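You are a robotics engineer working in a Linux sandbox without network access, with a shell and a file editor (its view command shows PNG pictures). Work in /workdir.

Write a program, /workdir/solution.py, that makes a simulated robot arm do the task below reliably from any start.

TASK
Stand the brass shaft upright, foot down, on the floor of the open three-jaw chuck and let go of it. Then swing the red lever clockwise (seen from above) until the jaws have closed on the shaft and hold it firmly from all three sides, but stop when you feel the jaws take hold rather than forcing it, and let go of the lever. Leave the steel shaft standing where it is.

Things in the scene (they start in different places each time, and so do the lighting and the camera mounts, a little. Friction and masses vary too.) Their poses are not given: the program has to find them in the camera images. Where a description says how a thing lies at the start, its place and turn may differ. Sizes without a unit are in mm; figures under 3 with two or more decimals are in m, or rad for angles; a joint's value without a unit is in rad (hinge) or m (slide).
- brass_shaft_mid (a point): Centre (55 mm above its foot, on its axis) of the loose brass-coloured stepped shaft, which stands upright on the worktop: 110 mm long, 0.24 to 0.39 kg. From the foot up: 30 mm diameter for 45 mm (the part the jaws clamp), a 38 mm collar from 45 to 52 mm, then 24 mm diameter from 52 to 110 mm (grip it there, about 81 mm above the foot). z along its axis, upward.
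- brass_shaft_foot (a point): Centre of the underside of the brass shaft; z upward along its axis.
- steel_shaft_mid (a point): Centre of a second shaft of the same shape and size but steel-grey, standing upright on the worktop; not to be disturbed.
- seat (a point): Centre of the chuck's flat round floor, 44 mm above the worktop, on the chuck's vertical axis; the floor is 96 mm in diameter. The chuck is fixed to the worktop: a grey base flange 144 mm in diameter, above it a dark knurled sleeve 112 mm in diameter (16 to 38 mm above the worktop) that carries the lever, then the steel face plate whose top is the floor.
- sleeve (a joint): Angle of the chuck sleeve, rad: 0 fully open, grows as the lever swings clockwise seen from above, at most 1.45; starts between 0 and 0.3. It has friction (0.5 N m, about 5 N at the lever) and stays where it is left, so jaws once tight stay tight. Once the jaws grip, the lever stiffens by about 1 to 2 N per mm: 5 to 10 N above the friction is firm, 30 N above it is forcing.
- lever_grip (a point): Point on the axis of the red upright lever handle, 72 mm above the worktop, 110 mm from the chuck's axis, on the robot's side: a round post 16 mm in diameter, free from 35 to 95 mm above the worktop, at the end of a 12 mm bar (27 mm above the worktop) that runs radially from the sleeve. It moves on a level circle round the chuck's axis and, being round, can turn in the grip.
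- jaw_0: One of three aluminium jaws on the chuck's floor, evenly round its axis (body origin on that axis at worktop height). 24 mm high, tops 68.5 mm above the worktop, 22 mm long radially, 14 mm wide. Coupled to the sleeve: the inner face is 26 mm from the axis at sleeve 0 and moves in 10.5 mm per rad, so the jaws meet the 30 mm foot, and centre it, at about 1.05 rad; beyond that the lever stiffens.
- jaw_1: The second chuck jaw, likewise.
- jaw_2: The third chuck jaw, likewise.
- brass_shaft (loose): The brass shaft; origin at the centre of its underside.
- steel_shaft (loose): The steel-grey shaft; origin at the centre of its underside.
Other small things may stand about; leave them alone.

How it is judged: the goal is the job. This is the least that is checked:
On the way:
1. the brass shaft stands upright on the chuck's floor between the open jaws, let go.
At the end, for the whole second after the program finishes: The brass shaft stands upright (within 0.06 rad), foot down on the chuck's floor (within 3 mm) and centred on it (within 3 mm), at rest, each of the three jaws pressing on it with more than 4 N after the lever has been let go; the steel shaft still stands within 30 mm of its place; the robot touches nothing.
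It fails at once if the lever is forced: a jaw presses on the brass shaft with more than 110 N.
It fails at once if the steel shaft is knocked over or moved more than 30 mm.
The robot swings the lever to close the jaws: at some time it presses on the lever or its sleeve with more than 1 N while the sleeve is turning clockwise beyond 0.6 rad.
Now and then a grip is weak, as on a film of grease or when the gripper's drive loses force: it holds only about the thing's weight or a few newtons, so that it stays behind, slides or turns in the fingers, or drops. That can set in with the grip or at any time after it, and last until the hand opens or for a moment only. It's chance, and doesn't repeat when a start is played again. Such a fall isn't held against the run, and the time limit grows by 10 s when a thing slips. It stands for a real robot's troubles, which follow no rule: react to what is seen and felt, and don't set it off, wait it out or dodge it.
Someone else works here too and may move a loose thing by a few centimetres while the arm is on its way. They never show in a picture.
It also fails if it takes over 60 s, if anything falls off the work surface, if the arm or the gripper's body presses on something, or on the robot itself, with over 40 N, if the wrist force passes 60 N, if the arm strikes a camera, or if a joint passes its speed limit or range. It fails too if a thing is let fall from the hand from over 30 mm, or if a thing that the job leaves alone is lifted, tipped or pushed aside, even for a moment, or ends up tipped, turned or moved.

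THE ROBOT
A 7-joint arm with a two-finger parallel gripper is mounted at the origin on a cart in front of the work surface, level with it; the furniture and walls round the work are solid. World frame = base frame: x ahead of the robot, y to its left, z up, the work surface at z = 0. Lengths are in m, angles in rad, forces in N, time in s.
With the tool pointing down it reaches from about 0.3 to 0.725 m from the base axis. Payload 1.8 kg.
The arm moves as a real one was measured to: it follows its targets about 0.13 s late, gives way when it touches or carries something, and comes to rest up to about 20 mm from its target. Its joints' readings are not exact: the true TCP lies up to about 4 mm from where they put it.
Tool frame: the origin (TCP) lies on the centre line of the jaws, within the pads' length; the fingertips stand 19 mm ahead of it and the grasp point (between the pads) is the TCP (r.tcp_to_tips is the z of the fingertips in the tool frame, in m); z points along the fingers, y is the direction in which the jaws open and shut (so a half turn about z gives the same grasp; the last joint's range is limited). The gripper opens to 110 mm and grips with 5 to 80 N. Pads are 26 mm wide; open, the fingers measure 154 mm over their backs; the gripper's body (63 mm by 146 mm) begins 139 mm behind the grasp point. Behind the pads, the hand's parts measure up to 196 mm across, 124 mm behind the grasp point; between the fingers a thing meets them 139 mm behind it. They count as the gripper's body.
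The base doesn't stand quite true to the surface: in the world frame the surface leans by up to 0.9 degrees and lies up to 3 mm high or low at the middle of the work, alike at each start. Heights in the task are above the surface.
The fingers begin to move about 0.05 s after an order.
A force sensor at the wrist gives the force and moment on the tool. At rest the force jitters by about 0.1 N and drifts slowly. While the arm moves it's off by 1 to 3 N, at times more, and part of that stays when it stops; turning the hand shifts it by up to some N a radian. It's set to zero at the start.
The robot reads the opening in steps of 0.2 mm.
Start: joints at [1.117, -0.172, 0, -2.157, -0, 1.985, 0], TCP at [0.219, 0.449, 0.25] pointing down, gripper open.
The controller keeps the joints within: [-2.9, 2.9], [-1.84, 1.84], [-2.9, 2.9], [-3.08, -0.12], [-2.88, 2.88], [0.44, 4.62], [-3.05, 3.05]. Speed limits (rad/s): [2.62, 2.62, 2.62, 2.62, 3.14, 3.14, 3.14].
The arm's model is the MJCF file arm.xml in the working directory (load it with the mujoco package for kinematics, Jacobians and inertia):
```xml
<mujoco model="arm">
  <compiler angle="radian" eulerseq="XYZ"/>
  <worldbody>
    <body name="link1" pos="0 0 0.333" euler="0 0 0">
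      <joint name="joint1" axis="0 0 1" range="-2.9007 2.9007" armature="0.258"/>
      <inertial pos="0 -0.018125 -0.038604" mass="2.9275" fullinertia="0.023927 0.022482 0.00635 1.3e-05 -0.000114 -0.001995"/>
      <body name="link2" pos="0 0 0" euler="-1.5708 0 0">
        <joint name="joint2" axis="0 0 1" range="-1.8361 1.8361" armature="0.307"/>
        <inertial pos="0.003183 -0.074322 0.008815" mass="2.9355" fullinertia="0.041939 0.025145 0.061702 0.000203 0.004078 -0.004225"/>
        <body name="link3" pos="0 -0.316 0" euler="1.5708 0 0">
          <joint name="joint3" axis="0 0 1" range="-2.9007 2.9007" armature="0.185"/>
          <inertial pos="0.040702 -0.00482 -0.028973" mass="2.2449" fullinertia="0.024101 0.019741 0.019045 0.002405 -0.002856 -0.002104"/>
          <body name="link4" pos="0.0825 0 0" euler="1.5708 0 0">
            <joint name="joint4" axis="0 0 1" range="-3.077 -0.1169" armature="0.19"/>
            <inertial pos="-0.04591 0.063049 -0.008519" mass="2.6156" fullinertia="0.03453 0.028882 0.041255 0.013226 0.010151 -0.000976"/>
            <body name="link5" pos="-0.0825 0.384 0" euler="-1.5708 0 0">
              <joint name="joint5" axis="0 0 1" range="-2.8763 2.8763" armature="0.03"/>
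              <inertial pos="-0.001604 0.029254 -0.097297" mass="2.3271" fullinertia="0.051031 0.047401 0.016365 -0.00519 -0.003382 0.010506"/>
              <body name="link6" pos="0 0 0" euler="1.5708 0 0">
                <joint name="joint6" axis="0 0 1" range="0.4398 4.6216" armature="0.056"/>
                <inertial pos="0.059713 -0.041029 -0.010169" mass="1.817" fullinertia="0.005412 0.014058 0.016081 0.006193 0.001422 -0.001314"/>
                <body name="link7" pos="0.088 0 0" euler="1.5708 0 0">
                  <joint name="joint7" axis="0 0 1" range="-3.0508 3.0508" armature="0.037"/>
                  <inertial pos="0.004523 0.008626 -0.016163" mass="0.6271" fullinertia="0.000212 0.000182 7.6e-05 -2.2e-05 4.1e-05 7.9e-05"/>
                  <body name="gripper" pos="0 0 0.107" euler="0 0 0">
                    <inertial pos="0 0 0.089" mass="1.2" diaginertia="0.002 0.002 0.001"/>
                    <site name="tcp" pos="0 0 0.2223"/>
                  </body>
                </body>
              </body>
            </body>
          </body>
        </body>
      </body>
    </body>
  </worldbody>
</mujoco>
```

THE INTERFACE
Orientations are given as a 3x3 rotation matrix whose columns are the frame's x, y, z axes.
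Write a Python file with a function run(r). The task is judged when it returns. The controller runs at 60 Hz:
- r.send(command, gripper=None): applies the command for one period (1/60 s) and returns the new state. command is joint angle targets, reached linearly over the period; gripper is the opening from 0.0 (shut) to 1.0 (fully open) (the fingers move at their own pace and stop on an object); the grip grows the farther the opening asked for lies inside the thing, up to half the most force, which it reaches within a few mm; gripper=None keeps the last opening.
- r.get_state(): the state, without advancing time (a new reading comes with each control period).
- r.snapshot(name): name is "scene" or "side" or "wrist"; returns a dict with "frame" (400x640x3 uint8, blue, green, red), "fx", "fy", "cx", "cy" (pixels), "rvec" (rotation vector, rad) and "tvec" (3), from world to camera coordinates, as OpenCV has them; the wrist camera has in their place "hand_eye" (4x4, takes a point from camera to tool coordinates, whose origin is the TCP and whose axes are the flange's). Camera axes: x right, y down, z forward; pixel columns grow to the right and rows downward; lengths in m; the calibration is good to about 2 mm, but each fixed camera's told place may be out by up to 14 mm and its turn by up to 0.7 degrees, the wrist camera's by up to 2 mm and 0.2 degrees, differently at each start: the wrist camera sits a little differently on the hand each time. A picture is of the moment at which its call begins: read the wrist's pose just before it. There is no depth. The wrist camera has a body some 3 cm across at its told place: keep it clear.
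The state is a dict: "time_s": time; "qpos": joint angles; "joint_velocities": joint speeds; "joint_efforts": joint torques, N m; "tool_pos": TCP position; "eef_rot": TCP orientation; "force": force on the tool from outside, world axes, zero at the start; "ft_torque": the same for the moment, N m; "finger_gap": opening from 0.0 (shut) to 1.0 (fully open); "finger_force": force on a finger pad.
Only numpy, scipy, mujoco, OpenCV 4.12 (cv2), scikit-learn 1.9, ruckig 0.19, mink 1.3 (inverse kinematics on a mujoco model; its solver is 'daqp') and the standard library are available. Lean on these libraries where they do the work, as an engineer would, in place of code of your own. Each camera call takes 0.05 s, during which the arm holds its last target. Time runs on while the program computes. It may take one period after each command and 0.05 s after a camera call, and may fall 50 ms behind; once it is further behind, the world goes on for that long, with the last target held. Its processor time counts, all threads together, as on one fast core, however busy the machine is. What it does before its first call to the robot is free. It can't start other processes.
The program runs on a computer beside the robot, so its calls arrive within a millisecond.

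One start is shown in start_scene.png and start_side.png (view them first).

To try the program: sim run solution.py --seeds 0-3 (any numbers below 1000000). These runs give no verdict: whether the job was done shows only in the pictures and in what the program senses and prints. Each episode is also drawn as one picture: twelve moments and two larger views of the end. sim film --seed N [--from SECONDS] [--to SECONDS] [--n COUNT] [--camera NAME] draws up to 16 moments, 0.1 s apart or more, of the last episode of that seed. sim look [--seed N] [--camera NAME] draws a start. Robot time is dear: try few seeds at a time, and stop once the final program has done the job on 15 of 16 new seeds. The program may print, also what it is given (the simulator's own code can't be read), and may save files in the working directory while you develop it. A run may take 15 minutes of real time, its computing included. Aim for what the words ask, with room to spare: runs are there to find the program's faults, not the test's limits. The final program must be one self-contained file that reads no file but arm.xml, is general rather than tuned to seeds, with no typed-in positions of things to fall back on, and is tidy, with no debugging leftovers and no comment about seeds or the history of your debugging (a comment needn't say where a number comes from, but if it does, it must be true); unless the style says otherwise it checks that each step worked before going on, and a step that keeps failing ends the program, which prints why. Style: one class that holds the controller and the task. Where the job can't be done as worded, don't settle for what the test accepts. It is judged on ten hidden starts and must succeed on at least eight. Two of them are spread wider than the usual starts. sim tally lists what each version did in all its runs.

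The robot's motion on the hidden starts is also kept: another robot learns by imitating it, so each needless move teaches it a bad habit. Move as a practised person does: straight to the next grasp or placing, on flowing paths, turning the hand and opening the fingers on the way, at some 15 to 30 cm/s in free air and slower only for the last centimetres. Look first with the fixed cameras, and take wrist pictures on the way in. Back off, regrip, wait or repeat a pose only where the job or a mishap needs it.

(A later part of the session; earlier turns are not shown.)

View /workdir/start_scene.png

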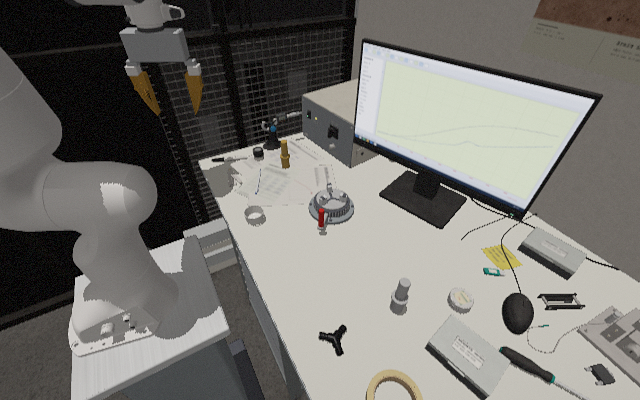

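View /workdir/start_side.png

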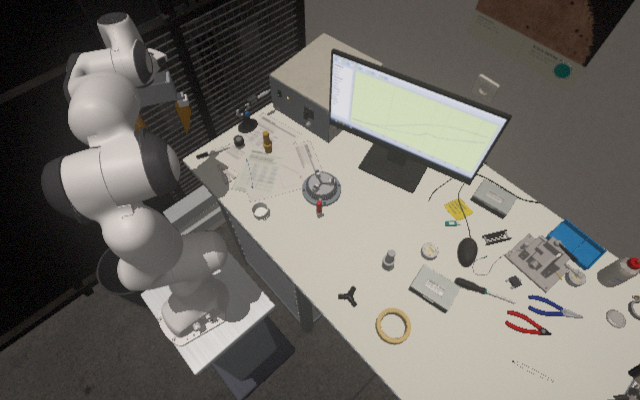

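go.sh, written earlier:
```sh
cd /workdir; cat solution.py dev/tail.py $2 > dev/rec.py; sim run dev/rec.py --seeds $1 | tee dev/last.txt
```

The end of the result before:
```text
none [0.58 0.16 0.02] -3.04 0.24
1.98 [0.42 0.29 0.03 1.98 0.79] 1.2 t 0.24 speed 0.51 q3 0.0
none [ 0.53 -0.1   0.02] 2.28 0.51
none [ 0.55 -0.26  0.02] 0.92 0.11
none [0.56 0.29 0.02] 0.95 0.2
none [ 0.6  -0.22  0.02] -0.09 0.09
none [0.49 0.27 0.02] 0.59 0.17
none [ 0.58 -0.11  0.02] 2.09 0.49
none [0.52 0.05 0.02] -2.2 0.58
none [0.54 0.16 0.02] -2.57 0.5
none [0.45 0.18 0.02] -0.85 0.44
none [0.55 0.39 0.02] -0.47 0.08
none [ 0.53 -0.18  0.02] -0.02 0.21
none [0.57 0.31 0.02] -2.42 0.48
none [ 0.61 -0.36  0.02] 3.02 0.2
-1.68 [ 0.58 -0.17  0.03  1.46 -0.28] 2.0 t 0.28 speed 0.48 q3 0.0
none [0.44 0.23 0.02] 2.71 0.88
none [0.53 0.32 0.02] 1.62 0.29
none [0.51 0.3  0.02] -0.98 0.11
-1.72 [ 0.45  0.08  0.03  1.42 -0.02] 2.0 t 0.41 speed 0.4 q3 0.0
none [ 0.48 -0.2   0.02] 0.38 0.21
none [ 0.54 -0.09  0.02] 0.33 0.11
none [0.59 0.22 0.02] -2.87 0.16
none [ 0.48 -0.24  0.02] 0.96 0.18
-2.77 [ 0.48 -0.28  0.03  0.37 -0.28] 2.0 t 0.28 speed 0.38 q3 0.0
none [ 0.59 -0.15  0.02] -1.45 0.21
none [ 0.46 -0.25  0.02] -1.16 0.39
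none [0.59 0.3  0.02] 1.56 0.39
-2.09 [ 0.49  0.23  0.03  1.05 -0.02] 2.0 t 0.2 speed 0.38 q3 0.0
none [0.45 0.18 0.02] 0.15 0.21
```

```bash
cd /workdir; cat > dev/why.py <<'E'
src=open('dev/fake.py').read(); exec(src[:src.index('import solution as S')])
np.set_printoptions(precision=2,suppress=True,linewidth=150)
f=F(1);c=ChuckLoader(f)
for cost in (.02,.002):
 c.elbow_task.set_cost([0,0,cost,0,0,0,0])
 for p in(-.8,-1.2,-1.55,.8):
  for y in(0,.8,1.2,1.6,2.0):
    arm=mink.Configuration(c.model,c.arm.q);a=np.array([.47,0,.205,.3,0]);b=np.array([.57,.03,.22,y,p])
    for _ in range(30): c.solve(arm,a,UP*0,.1)
    E=[];Q=[]
    for P in np.vstack([np.linspace(a,b,int(c.length(b-a)/.03)+2),np.linspace(b,b-[0,0,.1,0,0],5)]): E.append(min(c.solve(arm,P,UP*0,.015/SPEED) for _ in range(2)));Q.append(arm.q)
    print(cost,p,y,round(max(E),4),Q[-1],np.min(Q,0)[[3,5]])
E
python dev/why.py
```

```text
0.02 -0.8 0 0.0328 [ 0.13  0.08 -0.01 -2.83  0.17  3.71 -0.05] [-2.84  2.11]
0.02 -0.8 0.8 0.0401 [-0.04  0.03 -0.13 -2.48  1.43  2.5  -2.19] [-2.58  2.11]
0.02 -0.8 1.2 0.0248 [-0.14  0.19 -0.16 -2.24  1.08  2.15 -2.25] [-2.49  2.03]
0.02 -0.8 1.6 0.0111 [-0.31  0.4   0.   -1.91  0.78  1.87 -2.33] [-2.45  1.66]
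0.02 -0.8 2.0 0.0067 [-0.27  0.63  0.   -1.52  0.58  1.57 -2.45] [-2.42  1.4 ]
0.02 -1.2 0 0.1225 [ 0.25  0.57 -0.13 -2.8   0.11  4.54  0.1 ] [-2.96  2.11]
0.02 -1.2 0.8 0.0698 [ 1.34 -1.11 -1.71 -2.58  0.97  3.03 -2.44] [-2.76  2.11]
0.02 -1.2 1.2 0.0579 [ 1.42 -1.23 -1.86 -2.29  0.03  2.5  -1.8 ] [-2.62  2.11]
0.02 -1.2 1.6 0.104 [ 1.66 -1.51 -1.79 -1.79 -0.31  1.9  -1.69] [-2.55  1.84]
0.02 -1.2 2.0 0.1699 [ 2.09 -1.65 -1.65 -1.13 -0.46  1.3  -1.79] [-2.51  1.3 ]
0.02 -1.55 0 0.2293 [ 1.08  0.9  -0.72 -2.69  0.48  4.54  0.61] [-3.    2.11]
0.02 -1.55 0.8 0.0827 [ 1.25 -1.47 -1.93 -2.51  0.8   2.83 -2.63] [-2.87  2.11]
0.02 -1.55 1.2 0.0459 [ 1.32 -1.76 -1.92 -2.15 -0.21  2.32 -1.8 ] [-2.73  2.11]
0.02 -1.55 1.6 0.0561 [ 1.69 -1.76 -1.82 -1.6  -0.18  1.74 -1.81] [-2.64  1.74]
0.02 -1.55 2.0 0.0908 [ 2.33 -1.76 -1.77 -0.66 -0.16  1.03 -1.9 ] [-2.58  1.02]
0.02 0.8 0 0.0988 [ 0.03  1.17  0.01 -0.53  0.03  0.92  0.05] [-2.33  0.86]
0.02 0.8 0.8 0.0184 [ 0.28  0.94  0.   -0.97 -0.39  1.21 -0.52] [-2.33  1.  ]
0.02 0.8 1.2 0.0002 [ 0.37  0.66 -0.   -1.47 -0.56  1.53 -0.68] [-2.33  1.36]
0.02 0.8 1.6 0.0 [ 0.42  0.43 -0.   -1.87 -0.76  1.83 -0.8 ] [-2.33  1.63]
0.02 0.8 2.0 0.0001 [ 0.4   0.21 -0.   -2.21 -1.02  2.14 -0.89] [-2.33  1.77]
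0.002 -0.8 0 0.1074 [-0.33 -0.06  0.2  -2.48 -1.8   3.23  1.7 ] [-2.73  2.1 ]
0.002 -0.8 0.8 0.0015 [ 1.4  -0.75 -1.67 -2.62 -0.03  3.04 -1.21] [-2.62  2.1 ]
0.002 -0.8 1.2 0.0019 [ 1.5  -0.88 -1.76 -2.33 -0.11  2.56 -1.47] [-2.5  2.1]
0.002 -0.8 1.6 0.0014 [ 1.68 -1.21 -1.75 -1.95 -0.44  2.04 -1.52] [-2.45  1.93]
0.002 -0.8 2.0 0.0054 [ 1.97 -1.38 -1.69 -1.52 -0.58  1.57 -1.72] [-2.42  1.49]
0.002 -1.2 0 0.1876 [-0.07  0.56  0.18 -2.8   0.11  4.54 -0.08] [-2.98  2.1 ]
0.002 -1.2 0.8 0.0036 [ 1.28 -1.32 -1.9  -2.66 -0.27  3.12 -1.48] [-2.77  2.1 ]
0.002 -1.2 1.2 0.0011 [ 1.38 -1.39 -1.84 -2.28 -0.23  2.48 -1.63] [-2.64  2.1 ]
0.002 -1.2 1.6 0.0015 [ 1.66 -1.52 -1.78 -1.79 -0.32  1.9  -1.68] [-2.56  1.86]
0.002 -1.2 2.0 0.0221 [ 2.11 -1.56 -1.76 -1.14 -0.35  1.33 -1.86] [-2.51  1.3 ]
0.002 -1.55 0 0.2502 [ 0.79  0.76 -0.55 -2.61  0.33  4.54  0.39] [-3.   2.1]
0.002 -1.55 0.8 0.0197 [ 1.11 -1.76 -2.06 -2.56 -0.15  2.93 -1.95] [-2.87  2.1 ]
0.002 -1.55 1.2 0.0018 [ 1.33 -1.71 -1.93 -2.15 -0.14  2.33 -1.85] [-2.74  2.1 ]
0.002 -1.55 1.6 0.0018 [ 1.69 -1.74 -1.83 -1.6  -0.16  1.74 -1.82] [-2.64  1.74]
0.002 -1.55 2.0 0.0352 [ 2.45 -1.76 -1.83 -0.44 -0.09  0.94 -1.94] [-2.58  0.94]
0.002 0.8 0 0.0985 [ 0.02  1.17  0.04 -0.53  0.    0.92  0.05] [-2.33  0.86]
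0.002 0.8 0.8 0.0205 [ 0.55  0.99 -0.5  -0.99 -0.06  1.25 -0.69] [-2.33  1.04]
0.002 0.8 1.2 0.0004 [ 0.51  0.67 -0.19 -1.48 -0.47  1.57 -0.73] [-2.33  1.4 ]
0.002 0.8 1.6 0.0001 [ 0.67  0.44 -0.28 -1.88 -0.66  1.89 -0.86] [-2.33  1.67]
0.002 0.8 2.0 0.0004 [ 0.86  0.24 -0.48 -2.22 -0.92  2.22 -0.94] [-2.33  1.79]
```

```bash
cd /workdir; PYTHONPATH=dev python - <<'E'
from ed import *
rep("cost=[0, 0, 0.02, 0, 0, 0, 0]","cost=[0, 0, 0.3, 0, 0, 0, 0]")
rep('''        return max(np.linalg.norm(delta[:3]), TURN_LENGTH * np.linalg.norm(delta[3:]))''','''        """The size of a change of pose.  Tilting works the wrist harder, so it counts more."""
        weight = TURN_LENGTH * (1.8 if abs(delta[4]) > 0.1 else 1.0)
        return max(np.linalg.norm(delta[:3]), weight * np.linalg.norm(delta[3:]))''')
rep("0, 0], speed=0.22) - 0.15)","0, 0]) - 0.15)")
E
sed -i 's/g+up,.22/g+up,.27/' dev/plan.py; OMP_NUM_THREADS=1 python dev/plan.py
```

```text
none [0.58 0.16 0.02] -3.04 0.43
1.98 [ 0.42  0.29  0.03 -1.16 -0.79] 2.0 t 0.18 speed 0.48 q3 0.0
2.28 [ 0.51 -0.08  0.03  2.28  0.28] 1.2 t 0.3 speed 0.47 q3 0.0
0.92 [ 0.56 -0.24  0.03  0.92  0.02] 1.2 t 0.04 speed 0.3 q3 0.0
0.95 [0.58 0.31 0.03 0.95 0.28] 1.2 t 0.21 speed 0.54 q3 0.0
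-0.09 [ 0.63 -0.22  0.03 -0.09  0.02] 1.2 t 0.03 speed 0.53 q3 0.0
0.59 [0.52 0.29 0.03 0.59 0.28] -1.6 t 0.19 speed 0.43 q3 0.0
2.09 [ 0.57 -0.09  0.03 -1.05 -0.53] -1.6 t 0.08 speed 0.52 q3 0.0
-2.2 [ 0.5   0.03  0.03 -2.2   0.79] -1.6 t 0.07 speed 0.36 q3 0.0
-2.57 [ 0.52  0.14  0.03  0.57 -0.28] 2.0 t 0.18 speed 0.33 q3 0.0
-0.85 [ 0.47  0.15  0.03  2.29 -0.79] 1.6 t 0.17 speed 0.42 q3 0.0
-0.47 [ 0.57  0.37  0.03  2.67 -0.02] 2.0 t 0.2 speed 0.44 q3 0.0
-0.02 [ 0.56 -0.18  0.03 -0.02  0.28] 0.8 t 0.09 speed 0.57 q3 0.0
-2.42 [ 0.55  0.29  0.03  0.72 -0.28] 2.0 t 0.23 speed 0.48 q3 0.0
none [ 0.61 -0.36  0.02] 3.02 0.42
-1.68 [ 0.58 -0.17  0.03  1.46 -0.79] 1.6 t 0.05 speed 0.41 q3 0.0
2.71 [0.41 0.24 0.03 2.71 0.79] -0.8 t 0.22 speed 0.57 q3 0.0
1.62 [ 0.53  0.34  0.03 -1.52 -0.79] -2.0 t 0.08 speed 0.54 q3 0.0
-0.98 [ 0.53  0.28  0.03 -0.98  0.02] -1.2 t 0.12 speed 0.44 q3 0.0
-1.72 [ 0.45  0.08  0.03  1.42 -0.79] 1.6 t 0.02 speed 0.53 q3 0.0
0.38 [ 0.51 -0.19  0.03  0.38  0.28] 0.8 t 0.05 speed 0.45 q3 0.0
0.33 [ 0.57 -0.08  0.03  0.33  0.02] 1.6 t 0.08 speed 0.44 q3 0.0
-2.87 [ 0.56  0.21  0.03  0.27 -0.28] 2.0 t 0.07 speed 0.36 q3 0.0
0.96 [ 0.5  -0.21  0.03  0.96  0.28] 0.8 t 0.07 speed 0.47 q3 0.0
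-2.77 [ 0.48 -0.28  0.03  0.37 -0.79] 1.6 t 0.06 speed 0.42 q3 0.0
-1.45 [ 0.6  -0.17  0.03  1.7  -0.79] 1.6 t 0.04 speed 0.4 q3 0.0
-1.16 [ 0.48 -0.28  0.03 -1.16  0.53] 0.8 t 0.08 speed 0.58 q3 0.0
1.56 [0.59 0.33 0.03 1.56 0.53] -1.2 t 0.25 speed 0.48 q3 0.0
-2.09 [ 0.49  0.23  0.03  1.05 -0.28] 2.0 t 0.24 speed 0.4 q3 0.0
0.15 [0.47 0.18 0.03 0.15 0.28] 1.6 t 0.3 speed 0.58 q3 0.0
```

```bash
cd /workdir; PYTHONPATH=dev python - <<'E'
from ed import *
rep('''        for centre, radius, height in ((self.seat, 0.065''','''        if hand[:, 2].min() < 0.055:
            return False
        for centre, radius, height in ((self.seat, 0.065''')
E
sed 's/c.distance_to(c.shaft.foot)>0.07/c.distance_to(c.seat)<0.07/' dev/drop.py > dev/drop2.py
bash dev/go.sh 6 dev/drop.py; python dev/sum.py | tail -n 4;  bash dev/go.sh 4 dev/drop2.py; python dev/sum.py | cut -c1-140 | tail -n 30; python dev/pl.py 34672 5 60
```

View /workdir/pics/m.png

```text
seed 6: ran (10.56 s, 2.02 s of it while the program computed)
  peaks (forces smoothed over 0.04 s; joint_speed as a share of its limit): {'wrist_N': 5.88, 'joint_speed': 0.21}
  printed:
    3.9 s: the shaft slipped or met something on the way to the chuck
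    6.7 s: the fallen shaft lies where the arm cannot upright it
    7.3 s: the fallen shaft lies where the arm cannot upright it
    8.0 s: the fallen shaft lies where the arm cannot upright it
    8.6 s: the fallen shaft lies where the arm cannot upright it
    Stopped: the shaft could not be loaded: the fallen shaft lies where the arm cannot upright it.
    tag 22180
seed 6 drawn, picture: /workdir/pics/film_32_6.png
1 run
  8.62 plan_uprighting None
  8.62 release tcp [0.5304 0.0899 0.1898] foot [0.5299 0.0898 0.1098]
  8.78 find_fallen 0.93 [0.5871 0.1209 0.0185] [ 0.4897 -0.8718  0.0105] 333
  9.16 find_fallen 0.93 [0.5871 0.1211 0.0189] [ 0.4895 -0.872   0.002 ] 334
seed 4: ran (27.77 s, 0.34 s of it while the program computed)
  peaks (forces smoothed over 0.04 s; joint_speed as a share of its limit): {'wrist_N': 10.07, 'joint_speed': 0.56}
  printed:
    6.2 s: the shaft slipped out of the fingers over the chuck
    Done: the brass shaft is clamped in the chuck.
    tag 34672
seed 4 drawn, picture: /workdir/pics/film_33_4.png
1 run
seed 4 34672
  4.22 take_hold None [-0.0006 -0.      0.0798] [ 0.0002 -0.     -1.    ] ff 40.0 gap 0.0212
  5.88 measure_seat True [0.5984 0.0022 0.044 ]
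  5.88 measure_held True [-0.0016 -0.0004  0.0821] [ 0.0048  0.     -1.    ]
  6.30 release tcp [0.5988 0.0014 0.1815] foot [0.5971 0.0016 0.0994]
  6.95 find_fallen 0.62 [0.4576 0.1869 0.0259] [ 0.8505  0.5083 -0.1353] 145
  7.14 find_fallen 0.76 [0.422  0.2137 0.0223] [ 0.9186  0.3899 -0.0637] 60
  7.21 find_fallen 0.80 [0.4195 0.2098 0.0215] [ 0.9142  0.4023 -0.0485] 56
  8.86 find_fallen 0.90 [0.4116 0.2463 0.0183] [0.9102 0.4142 0.0047] 304
  9.18 find_fallen 0.90 [0.4117 0.2464 0.0182] [0.91   0.4147 0.0036] 304
  9.28 plan_uprighting (array([0.4845, 0.2796, 0.026 , 0.4276, 0.5281]), np.float64(-1.2))
 12.11 take_hold None [-0.0652 -0.      0.0477] [ 0.843  0.    -0.538] ff 40.1 gap 0.0208
 15.54 measure_seat False [0.5971 0.0032 0.044 ]
 15.89 measure_seat False [0.5971 0.0032 0.044 ]
 16.27 measure_seat False [0.5971 0.0032 0.044 ]
 16.27 measure_seat False [0.5971 0.0032 0.044 ]
 16.27 measure_held True [-0.0706 -0.0004  0.0559] [ 0.8763 -0.     -0.4817]
 17.43 release tcp [0.5923 0.017  0.1266] foot [0.5983 0.003  0.0379]
 21.11 find_upright shaft 0.92 [0.5951 0.0071 0.044 ] [0. 0. 1.] 160
 25.24 swing None swung 0.871 friction 4.0 above 7.3
   WEAK (6.08, 0.0) (6.08, 0.0) (6.08, 0.0)
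```

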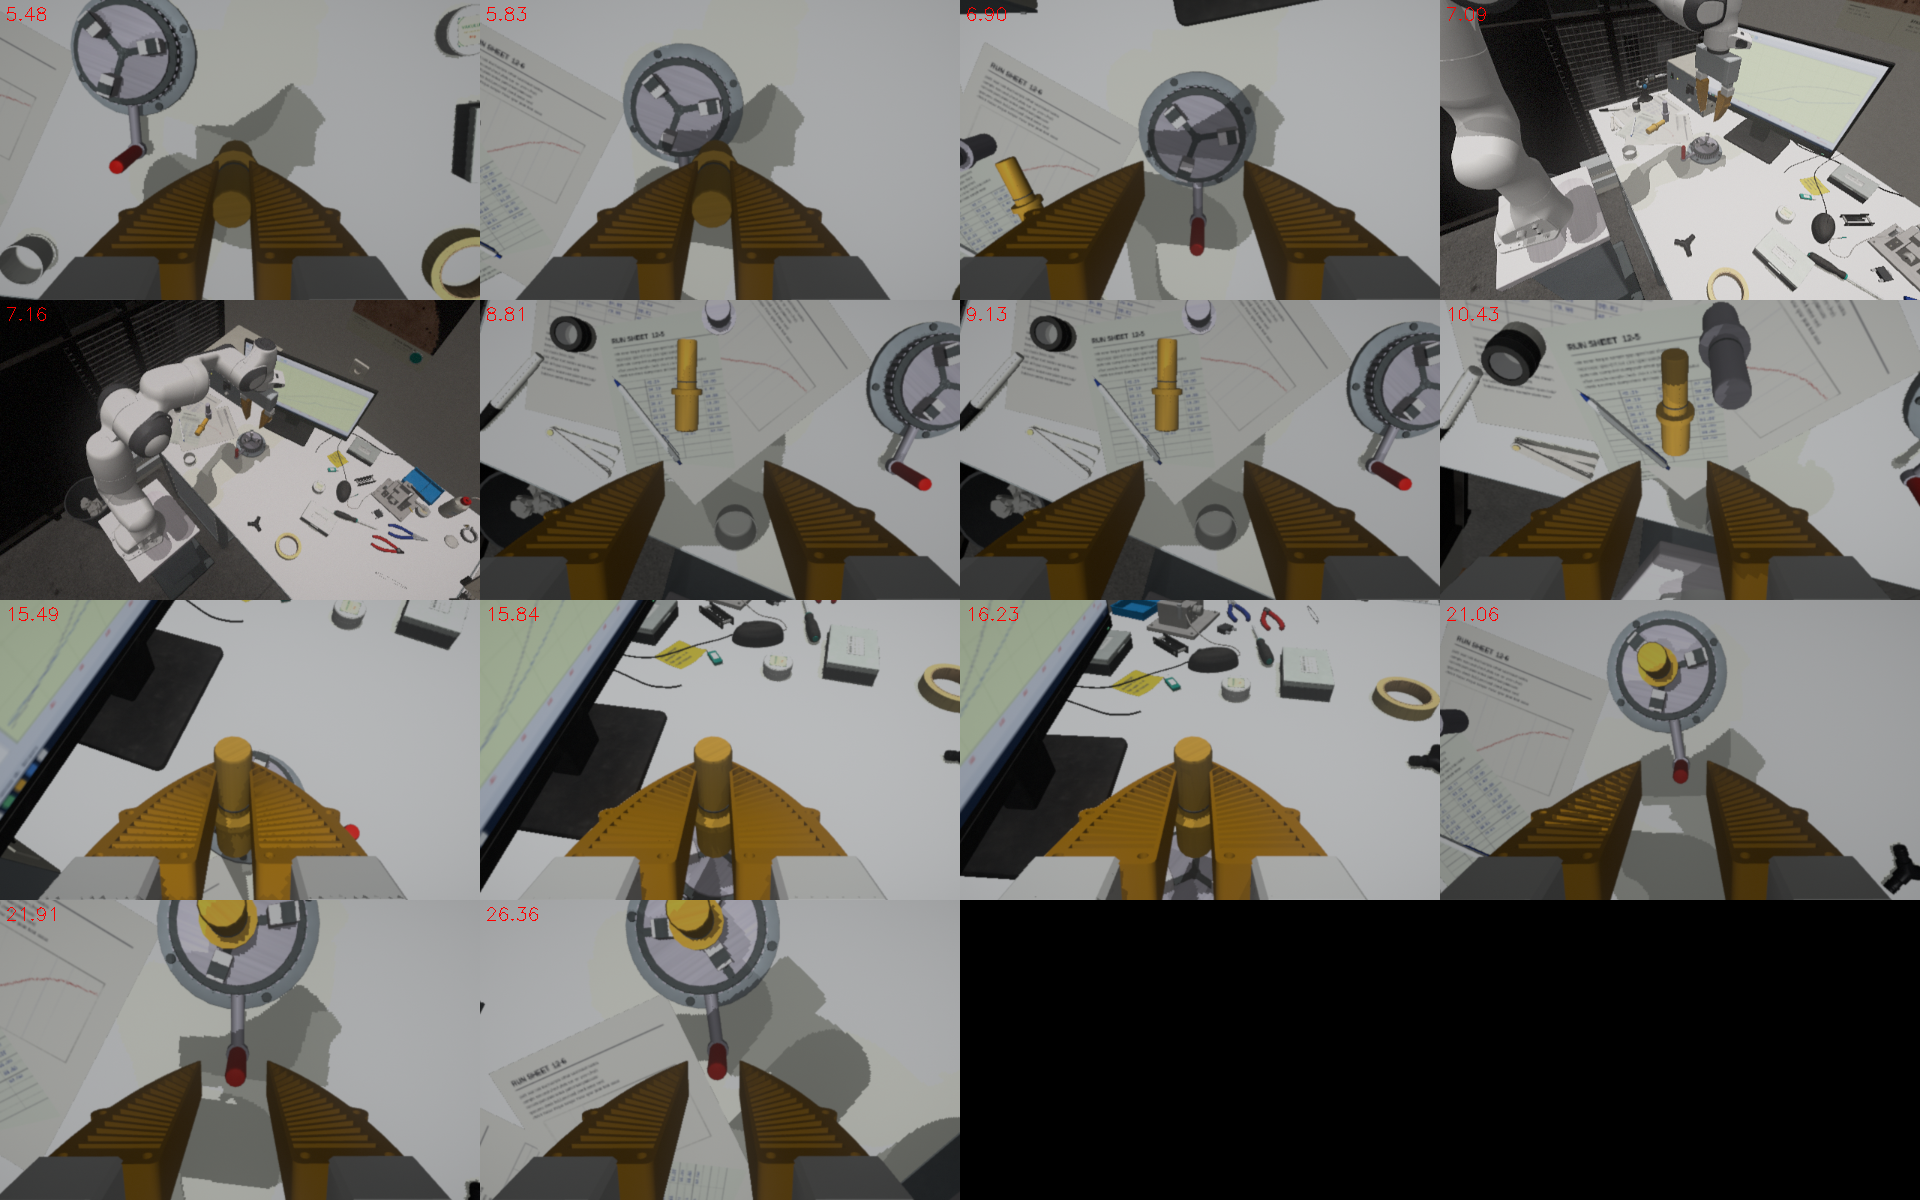

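```bash
cd /workdir; PYTHONPATH=dev python - <<'E'
from ed import *
rep("onward = np.r_[self.lever + CLEAR * UP, self.lever_yaw, 0.0]","untilted = np.r_[self.lever + CLEAR * UP, place_yaw, 0.0]")
rep("above, onward]","above, untilted]")
rep('''            self.run_until(self.climb(CLEAR) - 0.2)
''','''            self.run_until(self.climb(CLEAR) - 0.2)
        if abs(self.goal[4]) > 0.2:           # untilting before turning keeps the wrist bent
            self.run_until(self.steer(np.r_[self.lever, self.goal[3], 0.0]) - 0.4)
''')
rep("np.linspace(-2.0, 2.0, 11)","np.linspace(-2.4, 2.4, 13)")
E
cat >> dev/plan.py <<'E'
f=F(1);c=ChuckLoader(f);gs=f.get_state;f.get_state=lambda:dict(gs(),finger_force=0)
c.seat=np.array([.598,-.061,.044]);c.lever=np.array([.49,-.085,0]);c.run_until(c.move_to(np.r_[.53,.09,.19,.22,0]))
print(c.plan_uprighting(SimpleNamespace(foot=np.array([0.5871,0.1211,0.0189]),axis=np.array([0.4895,-0.872,0.002]))))
E
OMP_NUM_THREADS=1 python dev/plan.py > dev/o.txt; grep none dev/o.txt; tail -n 1 dev/o.txt; sim film --seed 4 --from 10.5 --to 14 --n 6 --camera scene
```

```text
none [0.58 0.16 0.02] -3.04 0.23
(array([ 0.62626   ,  0.05134   ,  0.026     , -1.05927844,  0.01879633]), np.float64(-0.8))
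picture: /workdir/pics/part_0_4.png
```

View /workdir/pics/part_0_4.png

```bash
cd /workdir; bash dev/go.sh 6 dev/drop.py; python dev/sum.py | tail -n 4; cat solution.py; awk 'length>100' solution.py
```

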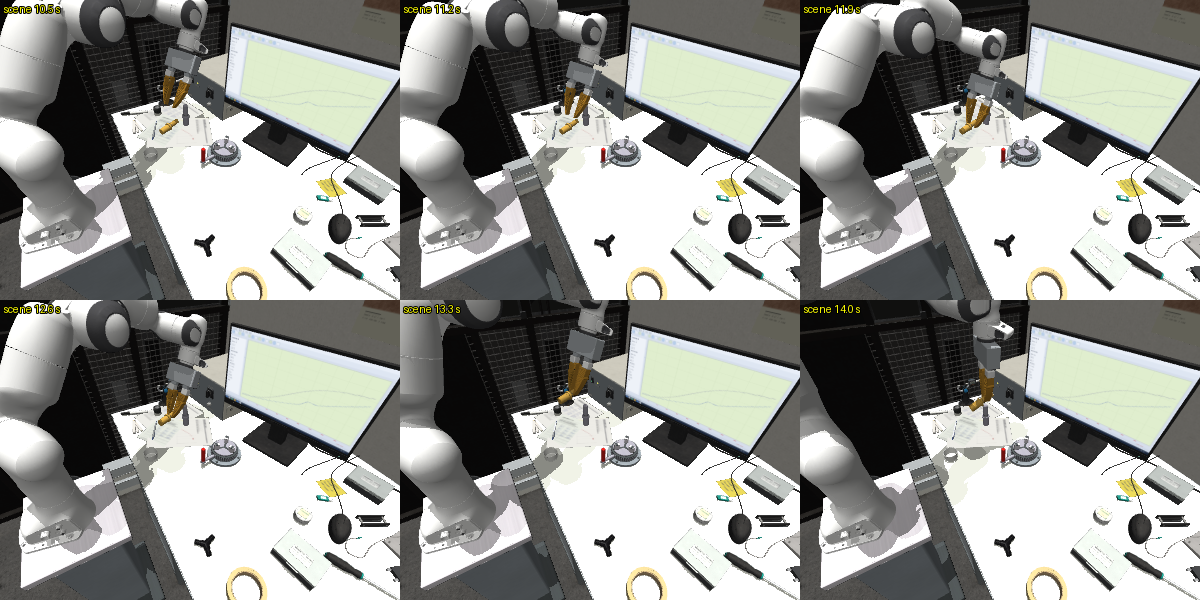

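```text
seed 6: ran (26.8 s, 0.8 s of it while the program computed)
  peaks (forces smoothed over 0.04 s; joint_speed as a share of its limit): {'wrist_N': 9.77, 'joint_speed': 0.51}
  printed:
    3.2 s: the shaft slipped or met something on the way to the chuck
    6.8 s: the shaft slipped or met something on the way to the chuck
    Done: the brass shaft is clamped in the chuck.
    tag 22180
seed 6 drawn, picture: /workdir/pics/film_34_6.png
1 run
 16.61 release tcp [ 0.5934 -0.0559  0.1255] foot [ 0.5994 -0.0621  0.0431]
 20.48 find_upright shaft 0.94 [ 0.5977 -0.0621  0.044 ] [0. 0. 1.] 179
 24.24 swing None swung 0.813 friction 6.1 above 7.9
   WEAK (2.82, 28.8) (3.0, 26.1) (3.17, 25.9)
"""Stand the brass shaft in the three-jaw chuck and tighten the chuck by feel.

The fixed cameras give rough places; wrist pictures taken on the way in refine them.
Motion is a sum of overlapping jerk-limited strokes, so paths flow and can be corrected
in flight.  A pose is (x, y, z, yaw, pitch); pitch 0 has the fingers pointing down.
Units: m, rad, N, s.
"""
from collections import deque
from types import SimpleNamespace

import cv2
import mink
import mujoco
import numpy as np
import ruckig
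from scipy.optimize import least_squares
from scipy.spatial.transform import Rotation

UP = np.array([0.0, 0.0, 1.0])
NOTHING = SimpleNamespace(score=0.0, seen=0)      # the result of a search without a match

# Turned parts are stacks of cylinders (radius, from, to); hues are OpenCV's (0 to 180).
SHAFT = SimpleNamespace(
    steps=((0.015, 0.0, 0.045), (0.019, 0.045, 0.052), (0.012, 0.052, 0.110)),
    middle=0.052, hue=23, hue_span=11)
LEVER = SimpleNamespace(steps=((0.008, 0.035, 0.095),), middle=0.065, hue=0, hue_span=8)
NECK_WIDTH, NECK_GRIP, COLLAR_RADIUS = 0.024, 0.080, 0.019
POST_WIDTH, POST_GRIP, LEVER_ARM = 0.016, 0.072, 0.110
FLOOR_HEIGHT, FLOOR_RADIUS = 0.044, 0.048
FLANGE_HEIGHT, FLANGE_RADIUS = 0.006, 0.072

# The robot.  Gains and friction are rounded from a fit to a logged free motion.
PERIOD, SHUTTER, FULL_OPENING = 1 / 60, 0.05, 0.110
WRIST_LENGTH = 0.33           # from the TCP back to the wrist joints
PAD_GIVE = 0.007              # the gap reads up to this much less than a gripped width
FINGER = ((0.020, 0.015, 0.009), (-0.055, 0.018, 0.037),    # envelope: z, half width, thickness
          (-0.125, 0.020, 0.051))
HAND_POINTS = np.array([(x, side * y, z) for side in (-1, 1) for x, y, z in (
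    (0, 0.045, -0.05), (0, 0.06, -0.1), (0.03, 0.06, -0.14), (-0.03, 0.06, -0.14),
    (-0.03, 0.02, -0.14), (0.1, 0.03, -0.2))])              # on fingers, body and camera
JOINT_STIFFNESS = np.diag([40.0, 30, 50, 25, 35, 25, 10])
JOINT_DAMPING = np.diag([4.0, 6, 5, 5, 3, 2, 1])
FLANGE_STIFFNESS = np.diag([400.0] * 3 + [15.0] * 3)
FLANGE_DAMPING = np.diag([37.0] * 3 + [2.0] * 3)
JOINT_FRICTION = np.array([0.6, 1.1, 0.5, 0.8, 0.4, 0.35, 0.35])
COMMAND_DELAY = 0.025
GAIN_P, GAIN_I, GAIN_D = 1.0, 6.0, 0.06   # of the outer loop on the joints

SPEED, ACCELERATION, JERK = 0.27, 0.7, 4.0
JOINT_SPEED = 1.8
CREEP = 0.022                 # speed at which contact is felt for
TURN_LENGTH = 0.2             # path length that a turn of one radian counts as
HOVER = 0.185                 # TCP height from which the hand comes down on the shaft
CLEAR = 0.205                 # TCP height that clears a shaft standing in the chuck
ABOVE_POST = 0.135            # TCP height that clears the lever
WIDE, NARROW = 0.070, 0.046   # finger openings
CARRY_HEIGHT = 0.125          # of the foot: clears the lever and the steel shaft
BRISK_SWING = 0.5             # added to the creep at first: the jaws need at least 0.75 rad
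FULL_SWING = 1.35
LEVER_FRICTION = 5.0          # assumed until it has been felt
FIRM = 7.5                    # lever force above friction to stop at
ATTEMPTS = 5


class ChuckLoader:
    """Controller, perception and task."""

    def __init__(self, robot):
        cv2.setNumThreads(1)
        self.model = mujoco.MjModel.from_xml_path("arm.xml")
        self.arm = mink.Configuration(self.model)
        self.tool_task = mink.FrameTask("tcp", "site", position_cost=1.0, orientation_cost=0.5)
        self.elbow_task = mink.PostureTask(self.model, cost=[0, 0, 0.3, 0, 0, 0, 0])
        self.elbow_task.set_target(np.zeros(7))
        self.limits = [mink.ConfigurationLimit(self.model, min_distance_from_limits=0.08),
                       mink.VelocityLimit(self.model, {self.model.joint(index).name: JOINT_SPEED
                                                       for index in range(7)})]

        self.robot = robot
        self.state = robot.get_state()
        self.arm.update(self.state["qpos"])
        x_axis = self.state["eef_rot"][:, 0]
        self.base = np.r_[self.state["tool_pos"], np.arctan2(x_axis[1], x_axis[0]), 0.0]
        self.home = self.base.copy()
        self.strokes = []
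        self.pivot = np.zeros(3)          # the point of the tool frame that poses refer to
        self.opening = FULL_OPENING
        self.planned_time = self.now
        self.planned_speed = np.zeros(7)
        self.planned_acceleration = np.zeros(7)
        self.integral = np.zeros(7)
        self.yielding = False             # in contact: leave the arm springy, don't integrate
        self.pad_forces = deque([0.0], maxlen=7)
        self.wrenches = deque([np.zeros(6)], maxlen=30)

        self.shaft = self.seat = self.lever = None
        self.seat_measured = False
        self.friction = LEVER_FRICTION
        self.place_yaw = self.open_yaw = None     # of the hand: over the chuck, on the open lever
        self.held_foot = self.held_axis = None    # the gripped shaft, in the tool frame

    # ------------------------------------------------------------------ motion

    @property
    def now(self):
        return self.state["time_s"]

    @property
    def gap(self):
        return self.state["finger_gap"] * FULL_OPENING

    @property
    def goal(self):
        """The pose at which all strokes under way will end."""
        return self.pose_at(np.inf)

    @staticmethod
    def orientation(yaw, pitch):
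        return Rotation.from_euler("ZYX", [yaw, pitch, np.pi]).as_matrix()

    @staticmethod
    def azimuth(vector):
        return np.arctan2(vector[1], vector[0])

    @staticmethod
    def length(delta):
        """The size of a change of pose.  Tilting works the wrist harder, so it counts more."""
        weight = TURN_LENGTH * (1.8 if abs(delta[4]) > 0.1 else 1.0)
        return max(np.linalg.norm(delta[:3]), weight * np.linalg.norm(delta[3:]))

    def pose_at(self, time):
        pose = self.base.copy()
        for stroke in self.strokes:
            elapsed = min(max(time - stroke.start, 0.0), stroke.profile.duration)
            pose += stroke.delta * stroke.profile.at_time(elapsed)[0][0]
        return pose

    def stroke(self, shift=(0, 0, 0), yaw=0.0, pitch=0.0, speed=SPEED, start=0.0, end=0.0):
        """Add a straight stroke that starts and ends no sooner than given; return its end."""
        delta = np.r_[shift, yaw, pitch]
        length = max(self.length(delta), 1e-4)
        request, profile = ruckig.InputParameter(1), ruckig.Trajectory(1)
        request.current_position, request.target_position = [0.0], [1.0]
        request.max_velocity = [speed / length]
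        request.max_acceleration = [ACCELERATION / length]
        request.max_jerk = [JERK / length]
        ruckig.Ruckig(1).calculate(request, profile)
        start = max(self.now, self.planned_time, start, end - profile.duration)
        self.strokes.append(SimpleNamespace(delta=delta, profile=profile, start=start))
        return start + profile.duration

    def move_to(self, pose, **options):
        """Add a stroke that brings the goal to a pose; return its end."""
        delta = pose - self.goal
        return self.stroke(delta[:3], delta[3], delta[4], **options)

    def steer(self, target, **options):
        """Add a level stroke that ends over a point, or over a pose and turned like it."""
        pose = self.goal
        pose[:2] = target[:2]
        pose[3:len(target)] = target[3:]
        return self.move_to(pose, **options)

    def climb(self, height, **options):
        """Add a vertical stroke that brings the goal to a height; return its end."""
        return self.stroke((height - self.goal[2]) * UP, **options)

    def halt(self):
        """Replace the strokes under way by a short braking stroke; return its end."""
        start = self.planned_time
        pose = self.pose_at(start)
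        velocity = (self.pose_at(start + 0.001) - pose) / 0.001
        speed = max(self.length(velocity), 1e-3)
        request, profile = ruckig.InputParameter(1), ruckig.Trajectory(1)
        request.control_interface = ruckig.ControlInterface.Velocity
        request.current_position = [0.0]
        request.current_velocity, request.target_velocity = [1.0], [0.0]
        request.max_acceleration = [2 * ACCELERATION / speed]
        request.max_jerk = [6 * JERK / speed]
        ruckig.Ruckig(1).calculate(request, profile)
        self.base = pose
        self.strokes = [SimpleNamespace(delta=velocity, profile=profile, start=start)]
        return start + profile.duration

    def pivot_about(self, pivot):
        """With the hand at rest, refer poses to another point of the tool frame."""
        self.base, self.strokes = self.pose_at(self.planned_time), []
        self.base[:3] += self.orientation(*self.base[3:]) @ (pivot - self.pivot)
        self.pivot = np.array(pivot, float)

    def solve(self, arm, pose, pivot, interval):
        """Move a model of the arm towards a pose for a time; return the error left."""
        rotation = self.orientation(*pose[3:])
        self.tool_task.set_target(mink.SE3.from_rotation_and_translation(
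            mink.SO3.from_matrix(rotation), pose[:3] - rotation @ pivot))
        arm.integrate_inplace(mink.solve_ik(arm, [self.tool_task, self.elbow_task], interval,
                                            "daqp", 1e-4, limits=self.limits), interval)
        return np.linalg.norm(self.tool_task.compute_error(arm))

    def step(self, lead=0.0):
        """One control period: inverse kinematics, feed-forward for the soft arm, PID on joints."""
        previous = self.arm.q
        ago = self.planned_time + COMMAND_DELAY - self.now
        error = previous - ago * self.planned_speed - self.state["qpos"]
        speed_error = (self.planned_speed - ago * self.planned_acceleration
                       - self.state["joint_velocities"])
        time = self.now + PERIOD + lead
        interval = max(time - self.planned_time, PERIOD)
        self.solve(self.arm, self.pose_at(time), self.pivot, interval)
        speed = (self.arm.q - previous) / interval
        acceleration = np.clip((speed - self.planned_speed) / interval, -4.0, 4.0)
        self.planned_acceleration += 0.5 * (acceleration - self.planned_acceleration)
        self.planned_time, self.planned_speed = time, speed

        jacobian, inertial = np.zeros((6, 7)), np.zeros(7)
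        mujoco.mj_forward(self.model, self.arm.data)
        mujoco.mj_jacBody(self.model, self.arm.data, jacobian[:3], jacobian[3:],
                          self.model.body("gripper").id)
        mujoco.mj_mulM(self.model, self.arm.data, inertial, self.planned_acceleration)
        stiffness = JOINT_STIFFNESS + jacobian.T @ FLANGE_STIFFNESS @ jacobian
        damping = JOINT_DAMPING + jacobian.T @ FLANGE_DAMPING @ jacobian
        torque = inertial + damping @ speed + JOINT_FRICTION * np.tanh(speed / 0.02)
        if not self.yielding:
            self.integral = np.clip(self.integral + GAIN_I * error * interval, -0.12, 0.12)
        command = (self.arm.q + np.linalg.solve(stiffness, torque)
                   + GAIN_P * error + GAIN_D * speed_error + self.integral)

        low, high = self.model.jnt_range.T
        self.state = self.robot.send(np.clip(command, low + 0.03, high - 0.03),
                                     self.opening / FULL_OPENING)
        self.pad_forces.append(self.state["finger_force"])
        self.wrenches.append(np.r_[self.state["force"], self.state["ft_torque"]])

    def run_until(self, time):
        while self.now < time:
            self.step()

    def run_guarded(self, time, carrying=False, push=9.0):
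        """Follow the strokes; halt and return False on a push from below or a failing grip."""
        free = np.median([wrench[2] for wrench in self.wrenches])
        while self.now < time:
            self.step()
            failing = carrying and (not self.holds(NECK_WIDTH) or self.should_set_down())
            if failing or self.wrench(3)[2] - free > push:
                self.halt()
                return False
        return True

    def wrench(self, count=4):
        """Force and moment on the tool, averaged over the last readings."""
        return np.mean(list(self.wrenches)[-count:], axis=0)

    def holds(self, width):
        return width - PAD_GIVE < self.gap < width + 0.002

    def grip_is_weak(self):
        return max(self.pad_forces) < 20.0

    def grip(self, width):
        """Close the fingers; tell whether they stopped on something of the given width."""
        self.opening = 0.0
        gaps, deadline = deque(maxlen=5), self.now + 1.0
        self.run_until(self.now + 0.1)
        while self.now < deadline and (len(gaps) < gaps.maxlen or np.ptp(gaps) > 0.0005):
            self.step()
            gaps.append(self.gap)
        return self.holds(width)

    def release(self, opening):
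        clear = min(self.gap + 0.008, opening - 0.002)
        self.opening, deadline = opening, self.now + 1.5
        while self.gap < clear:
            if self.now > deadline:
                raise RuntimeError("the fingers do not open")
            self.step()

    # -------------------------------------------------------------- perception

    def look(self, name):
        """Take a picture; return it with its camera and the pixels the fingers leave free."""
        if self.strokes:
            self.step(lead=SHUTTER / 2)   # the target is held while the picture is taken
        state = self.robot.get_state()
        shot = self.robot.snapshot(name)
        self.state = self.robot.get_state()
        return self.make_view(shot, state)

    def make_view(self, shot, state):
        view = SimpleNamespace(
            frame=shot["frame"], free=np.ones(shot["frame"].shape[:2], np.uint8),
            focal=np.array([shot["fx"], shot["fy"]]), centre=np.array([shot["cx"], shot["cy"]]),
            tool_pos=state["tool_pos"], tool_rot=state["eef_rot"], fixed="hand_eye" not in shot)
        if view.fixed:
            view.rotation = cv2.Rodrigues(np.asarray(shot["rvec"], float))[0].T
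            view.origin = -view.rotation @ shot["tvec"]
        else:
            hand_eye = np.asarray(shot["hand_eye"])
            view.rotation = view.tool_rot @ hand_eye[:3, :3]
            view.origin = view.tool_pos + view.tool_rot @ hand_eye[:3, 3]
        # The fingers are nearly the colour of brass, so they are masked by their shape.
< truncated lines 314-666 >
...hting, (view, blob)], shaft.foot, shaft.axis)
        if shaft.score < 0.8:
            return "the fallen shaft has moved"
        grasp[:3] = self.neck_point(shaft)
        self.steer(grasp)
        if not self.run_guarded(self.climb(grasp[2], speed=0.1)):
            return "the fingers came down on something"
        return self.take_hold(shaft.foot, shaft.axis)

    @staticmethod
    def neck_point(shaft):
        """Where to put the TCP on a fallen shaft, with the fingertips clear of the worktop."""
        return np.maximum(shaft.foot + NECK_GRIP * shaft.axis, (-np.inf, -np.inf, 0.026))

    def plan_uprighting(self, shaft):
        """The grasp pose and the yaw over the chuck that upright a shaft with least turning."""
        angle, plans = np.arccos(shaft.axis[2]), []
        for side in (1, -1):
            yaw = self.azimuth(side * shaft.axis)
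            for lean in np.linspace(min(angle / 2, 0.9), max(angle - 1.55, 0.0), 4):
                for place_yaw in np.linspace(-2.4, 2.4, 13):
                    cost = abs(yaw) + abs(place_yaw - yaw) + abs(place_yaw) - 6 * lean
                    if side * np.sin(place_yaw) * (shaft.foot - self.seat)[1] > 0:
                        cost += 3             # the hand would lean over ground it has not crossed
                    plans.append((cost, yaw, side * lean, place_yaw, side * (lean - angle)))
        for _, yaw, pitch, place_yaw, place_pitch in sorted(plans):
            grasp = np.r_[self.neck_point(shaft), yaw, pitch]
            seated = np.r_[self.seat + NECK_GRIP * UP, place_yaw, place_pitch]
            above = np.r_[0.1 * UP, 0, 0]
            untilted = np.r_[self.lever + CLEAR * UP, place_yaw, 0.0]
            if self.can_follow([self.goal, grasp + above, grasp, grasp + above,
                                seated + above, seated, seated + above, untilted]):
                return grasp, place_yaw
        return None

    def can_follow(self, poses):
        """Whether the arm follows a path smoothly, clear of the chuck and of what is behind it."""
        path = np.vstack([np.linspace(a, b, int(self.length(b - a) / 0.03) + 2)
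                          for a, b in zip(poses, poses[1:])])
        wrist_x = path[:, 0] + WRIST_LENGTH * np.sin(path[:, 4]) * np.cos(path[:, 3])
        if wrist_x.max() > path[:, 0].max() + 0.04:
            return False
        hand = np.vstack([pose[:3] + HAND_POINTS @ self.orientation(*pose[3:]).T for pose in poses])
        if hand[:, 2].min() < 0.055:
            return False
        for centre, radius, height in ((self.seat, 0.065, 0.08), (self.lever, 0.04, 0.11)):
            if np.any((np.hypot(*(hand - centre)[:, :2].T) < radius) & (hand[:, 2] < height)):
                return False
        arm = mink.Configuration(self.model, self.arm.q)
        for pose in path:
            error = min(self.solve(arm, pose, np.zeros(3), 0.015 / SPEED) for _ in range(2))
            folded = arm.q[3] < -2.85 or arm.q[5] < 1.0
            if error > 0.003 or folded:
                return False
        return True

    def take_hold(self, foot, axis):
        if not self.grip(NECK_WIDTH):
            return "the fingers did not close on the shaft's neck"
        to_tool = self.state["eef_rot"].T
        self.held_foot = to_tool @ (foot - self.state["tool_pos"]) * (1, 0, 1)
        self.held_axis = to_tool @ axis * (1, 0, 1)
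        return None

    def should_set_down(self):
        """Whether the grip has gone weak while the shaft hangs upright, clear of the chuck."""
        if not self.grip_is_weak() or self.held_axis[2] > -0.99:
            return False
        stop = self.pose_at(self.now + 0.15)
        return not self.by_chuck(stop[:3]) and np.hypot(*(stop[:2] - self.lever[:2])) > 0.07

    def regrip(self):
        """Lower the slipping shaft to the worktop and grip it afresh, unless the grip returns."""
        down = self.climb(NECK_GRIP, speed=0.2)
        while self.now < down:
            self.step()
            if not (self.holds(NECK_WIDTH) and self.grip_is_weak()):
                self.halt()
                return
        self.release(NARROW)
        self.run_until(self.now + 0.1)
        found = self.find_upright(self.look("wrist"), SHAFT, self.goal[:3] * (1, 1, 0), 0.03)
        if found.score > 0.8 and self.distance_to(found.foot) < 0.008:
            self.run_until(self.steer(found.foot) - 0.15)
            self.take_hold(found.foot, UP)

    def seated_pose(self):
        """The pose at which the held shaft stands upright on the seat."""
        pitch = -np.arctan2(self.held_axis[0], -self.held_axis[2])
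        turn = (self.place_yaw, pitch if abs(pitch) > 0.03 else 0.0)
        return np.r_[self.seat - self.orientation(*turn) @ self.held_foot, turn]

    def aim_at_seat(self, time):
        """Carry on until a time, then correct the course from a wrist picture."""
        if not self.run_guarded(time, carrying=True):
            return False
        view = self.look("wrist")
        self.measure_seat(view)
        self.measure_held(view)
        self.steer(self.seated_pose())
        return True

    def place(self):
        """Carry the shaft over the jaws, lower it until it is felt to stand, and let go."""
        lifted = self.climb(self.seated_pose()[2] - FLOOR_HEIGHT + CARRY_HEIGHT)
        arrival = max(lifted + 0.3, self.steer(self.seated_pose(), start=lifted - 0.6))
        if not (self.aim_at_seat(arrival - 0.8) and self.aim_at_seat(arrival - 0.45)):
            return "the shaft slipped or met something on the way to the chuck"
        if not (self.seat_measured or self.aim_at_seat(arrival) and self.seat_measured):
            return "the wrist camera does not show the chuck"

        near = self.climb(self.seated_pose()[2] + 0.011, speed=0.15)
        limit = self.stroke(-0.03 * UP, speed=CREEP, start=near - 0.25)
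        if (self.aim_at_seat(near - 0.5) and self.run_guarded(near, carrying=True)
                and self.run_guarded(limit, carrying=True, push=3.5)):
            return "the chuck's floor was not felt"
        if not self.holds(NECK_WIDTH):
            return "the shaft slipped out of the fingers over the chuck"
        if self.goal[2] > self.seated_pose()[2] + 0.010:      # on a jaw, or slid in the fingers
            self.measure_held(self.look("wrist"))
            if self.state["tool_pos"][2] > self.seated_pose()[2] + 0.012:
                return "the shaft came down on a jaw"
        self.release(NARROW)
        if abs(self.goal[4]) > 0.2 or abs(self.goal[3] - self.lever_yaw) > 0.2:
            self.run_until(self.climb(CLEAR) - 0.2)
        if abs(self.goal[4]) > 0.2:           # untilting before turning keeps the wrist bent
            self.run_until(self.steer(np.r_[self.lever, self.goal[3], 0.0]) - 0.4)
        return None

    def relocate_shaft(self):
        """After a mishap, clear the hand and watch the shaft until it is at rest."""
        self.halt()
        self.release(WIDE)
        self.run_until(self.climb(max(self.goal[2], CLEAR if self.by_chuck(self.goal[:3])
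                                      else HOVER)))
        previous, deadline = NOTHING, self.now + 15.0
        while self.now < deadline:
            view = self.look("wrist")
            self.measure_seat(view)
            found = self.find_shaft(view)
            self.step()
            if found.score > 0.8 and found.seen > (90 if found.axis is UP else 170):
                if previous.score and np.hypot(*(found.foot - previous.foot)[:2]) < 0.002:
                    self.shaft = found
                    return
                previous = found
                self.run_until(self.now + 0.15)
                continue
            if found.score < 0.7 or found.seen < 60:
                found = self.best(self.find_shaft(self.look(name)) for name in ("scene", "side"))
                self.step()
            if found.score > 0.6:     # bring it into the wrist camera's view, ahead of the fingers
                spot = found.foot + SHAFT.middle * found.axis
                spot *= min(np.hypot(*spot[:2]) - 0.04, 0.66) / np.hypot(*spot[:2])
                spot[0] = min(spot[0], self.seat[0] + 0.04)
            else:                     # the arm may be hiding it
                spot = (self.goal[:3] + self.home[:3]) / 2
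            self.run_until(self.move_to(np.r_[spot[:2], 0.23, self.azimuth(spot), 0.0]))
        raise RuntimeError("the brass shaft cannot be found at rest")

    def reach_lever(self):
        """Bring the open fingers down round the lever's post, checking the shaft on the way."""
        def grip_pose():
            return np.r_[self.lever, self.lever_yaw, 0.0]

        self.opening = NARROW
        arrival = self.steer(grip_pose(), speed=0.2)
        shaft_seated = lever_seen = False
        for time in (arrival - 0.6, arrival - 0.3, arrival):
            self.run_until(time)
            view = self.look("wrist")
            shaft = self.find_upright(view, SHAFT, self.seat, 0.06)
            shaft_seated |= shaft.score > 0.8 and self.is_seated(shaft)
            lever_seen |= self.measure_lever(view)
            corrected = self.steer(grip_pose())
            if shaft_seated and lever_seen:
                break
        else:
            return ("the wrist camera does not show the lever" if shaft_seated
                    else "the shaft does not stand in the chuck")
        down = self.climb(POST_GRIP, speed=0.15)
        if self.run_guarded(down - 0.5):
            self.measure_lever(self.look("wrist"))
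            if self.run_guarded(max(down, corrected, self.steer(grip_pose())) - 0.05):
                return None
        return "the fingers came down on something at the lever"

    def is_seated(self, shaft):
        return shaft.axis is UP and np.linalg.norm(shaft.foot - self.seat) < 0.013

    def lever_force(self, unloaded, count=4):
        """Clockwise force on the lever, from the moment about the chuck's axis."""
        wrench = self.wrench(count) - unloaded
        return (np.cross(self.state["tool_pos"] - self.seat, wrench[:3])[2] + wrench[5]) / LEVER_ARM

    def swing(self, unloaded):
        """Swing the gripped lever clockwise until it resists firmly, also when held still."""
        scale = TURN_LENGTH / LEVER_ARM
        brisk = BRISK_SWING - (self.open_yaw - self.goal[3])
        if brisk > 0:
            self.stroke(yaw=-brisk, speed=0.1 * scale)
        angles, forces = np.empty(0), np.empty(0)
        for _ in range(ATTEMPTS):
            end = self.stroke(yaw=self.open_yaw - FULL_SWING - self.goal[3], speed=CREEP * scale)
            while self.lever_force(unloaded) < self.friction + FIRM:
                self.step()
                if not self.holds(POST_WIDTH):
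                    return "the lever slipped in the fingers"
                if self.now > end:
                    return "the jaws did not take hold"
                angle = self.open_yaw - self.azimuth(self.seat - self.state["tool_pos"])
                angles = np.append(angles, angle)
                forces = np.append(forces, self.lever_force(unloaded))
                # Friction is felt a little way back, where the jaws were still running free.
                free = (angles > max(angle - 0.35, angles[0] + 0.1)) & (angles < angle - 0.12)
                if free.sum() > 10:
                    self.friction = min(np.median(forces[free]), 2 * LEVER_FRICTION)
            self.run_until(self.halt() + 0.15)
            if self.lever_force(unloaded, 6) > self.friction + FIRM - 2.0:
                swung = self.open_yaw - self.azimuth(self.seat - self.state["tool_pos"])
                return None if swung > 0.55 else "the lever jams before the jaws can have closed"
        return "the lever does not stay firm"

    def turn_lever(self):
        """Grip the post, tighten, then ease off, let go and lift clear."""
        unloaded = self.wrench(8)
        self.yielding = True
        trouble = "the fingers did not close on the lever"
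        if self.grip(POST_WIDTH):
            self.pivot_about((LEVER_ARM, 0.0, 0.0))
            trouble = self.swing(unloaded)
            self.run_until(self.halt())
            self.pivot_about((0.0, 0.0, 0.0))
            self.lever = self.state["tool_pos"] * (1, 1, 0)
            self.steer(self.lever)
            self.run_until(self.now + 0.18)
        self.release(POST_WIDTH + 0.02)       # no wider: the steel shaft may stand close by
        self.yielding = False
        self.run_until(self.climb(ABOVE_POST))
        return trouble

    def load(self):
        """Get the shaft standing in the chuck and the open fingers round the lever."""
        for _ in range(ATTEMPTS):
            trouble = None
            if not self.is_seated(self.shaft):
                if not self.holds(NECK_WIDTH):
                    self.place_yaw = self.lever_yaw
                    trouble = self.pick_standing() if self.shaft.axis is UP else self.pick_fallen()
                trouble = trouble or self.place()
            trouble = trouble or self.reach_lever()
            if not trouble:
                return
            print(f"{self.now:.1f} s: {trouble}")
            self.halt()
            if self.holds(NECK_WIDTH) and self.should_set_down():
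                self.regrip()
            elif self.holds(NECK_WIDTH):      # come off whatever it has met
                self.run_until(self.climb(min(self.goal[2] + 0.02, CLEAR)))
            if not self.holds(NECK_WIDTH):
                self.relocate_shaft()
        raise RuntimeError(f"the shaft could not be loaded: {trouble}")

    def tighten(self):
        """Close the jaws on the shaft, taking the lever afresh if the grip on it fails."""
        self.open_yaw = self.lever_yaw
        for attempt in range(ATTEMPTS):
            trouble = (self.reach_lever() if attempt else None) or self.turn_lever()
            if not trouble:
                return
            print(f"{self.now:.1f} s: {trouble}")
            self.run_until(self.climb(ABOVE_POST))
        raise RuntimeError(f"the chuck could not be tightened: {trouble}")

    def check_result(self):
        view = self.look("wrist")
        self.measure_seat(view)
        shaft = self.find_upright(view, SHAFT, self.seat, 0.06)
        if shaft.score < 0.8 or np.linalg.norm(shaft.foot - self.seat) > 0.003:
            raise RuntimeError("the lever is firm, but the shaft does not look upright and centred")

    def run(self):
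        try:
            if not any(self.survey() for _ in range(ATTEMPTS)):
                raise RuntimeError("the fixed cameras do not show the brass shaft and the chuck")
            self.step()
            self.load()
            self.tighten()
            self.check_result()
            print("Done: the brass shaft is clamped in the chuck.")
        except RuntimeError as failure:
            self.run_until(self.halt())
            print(f"Stopped: {failure}.")


def run(r):
    ChuckLoader(r).run()
```

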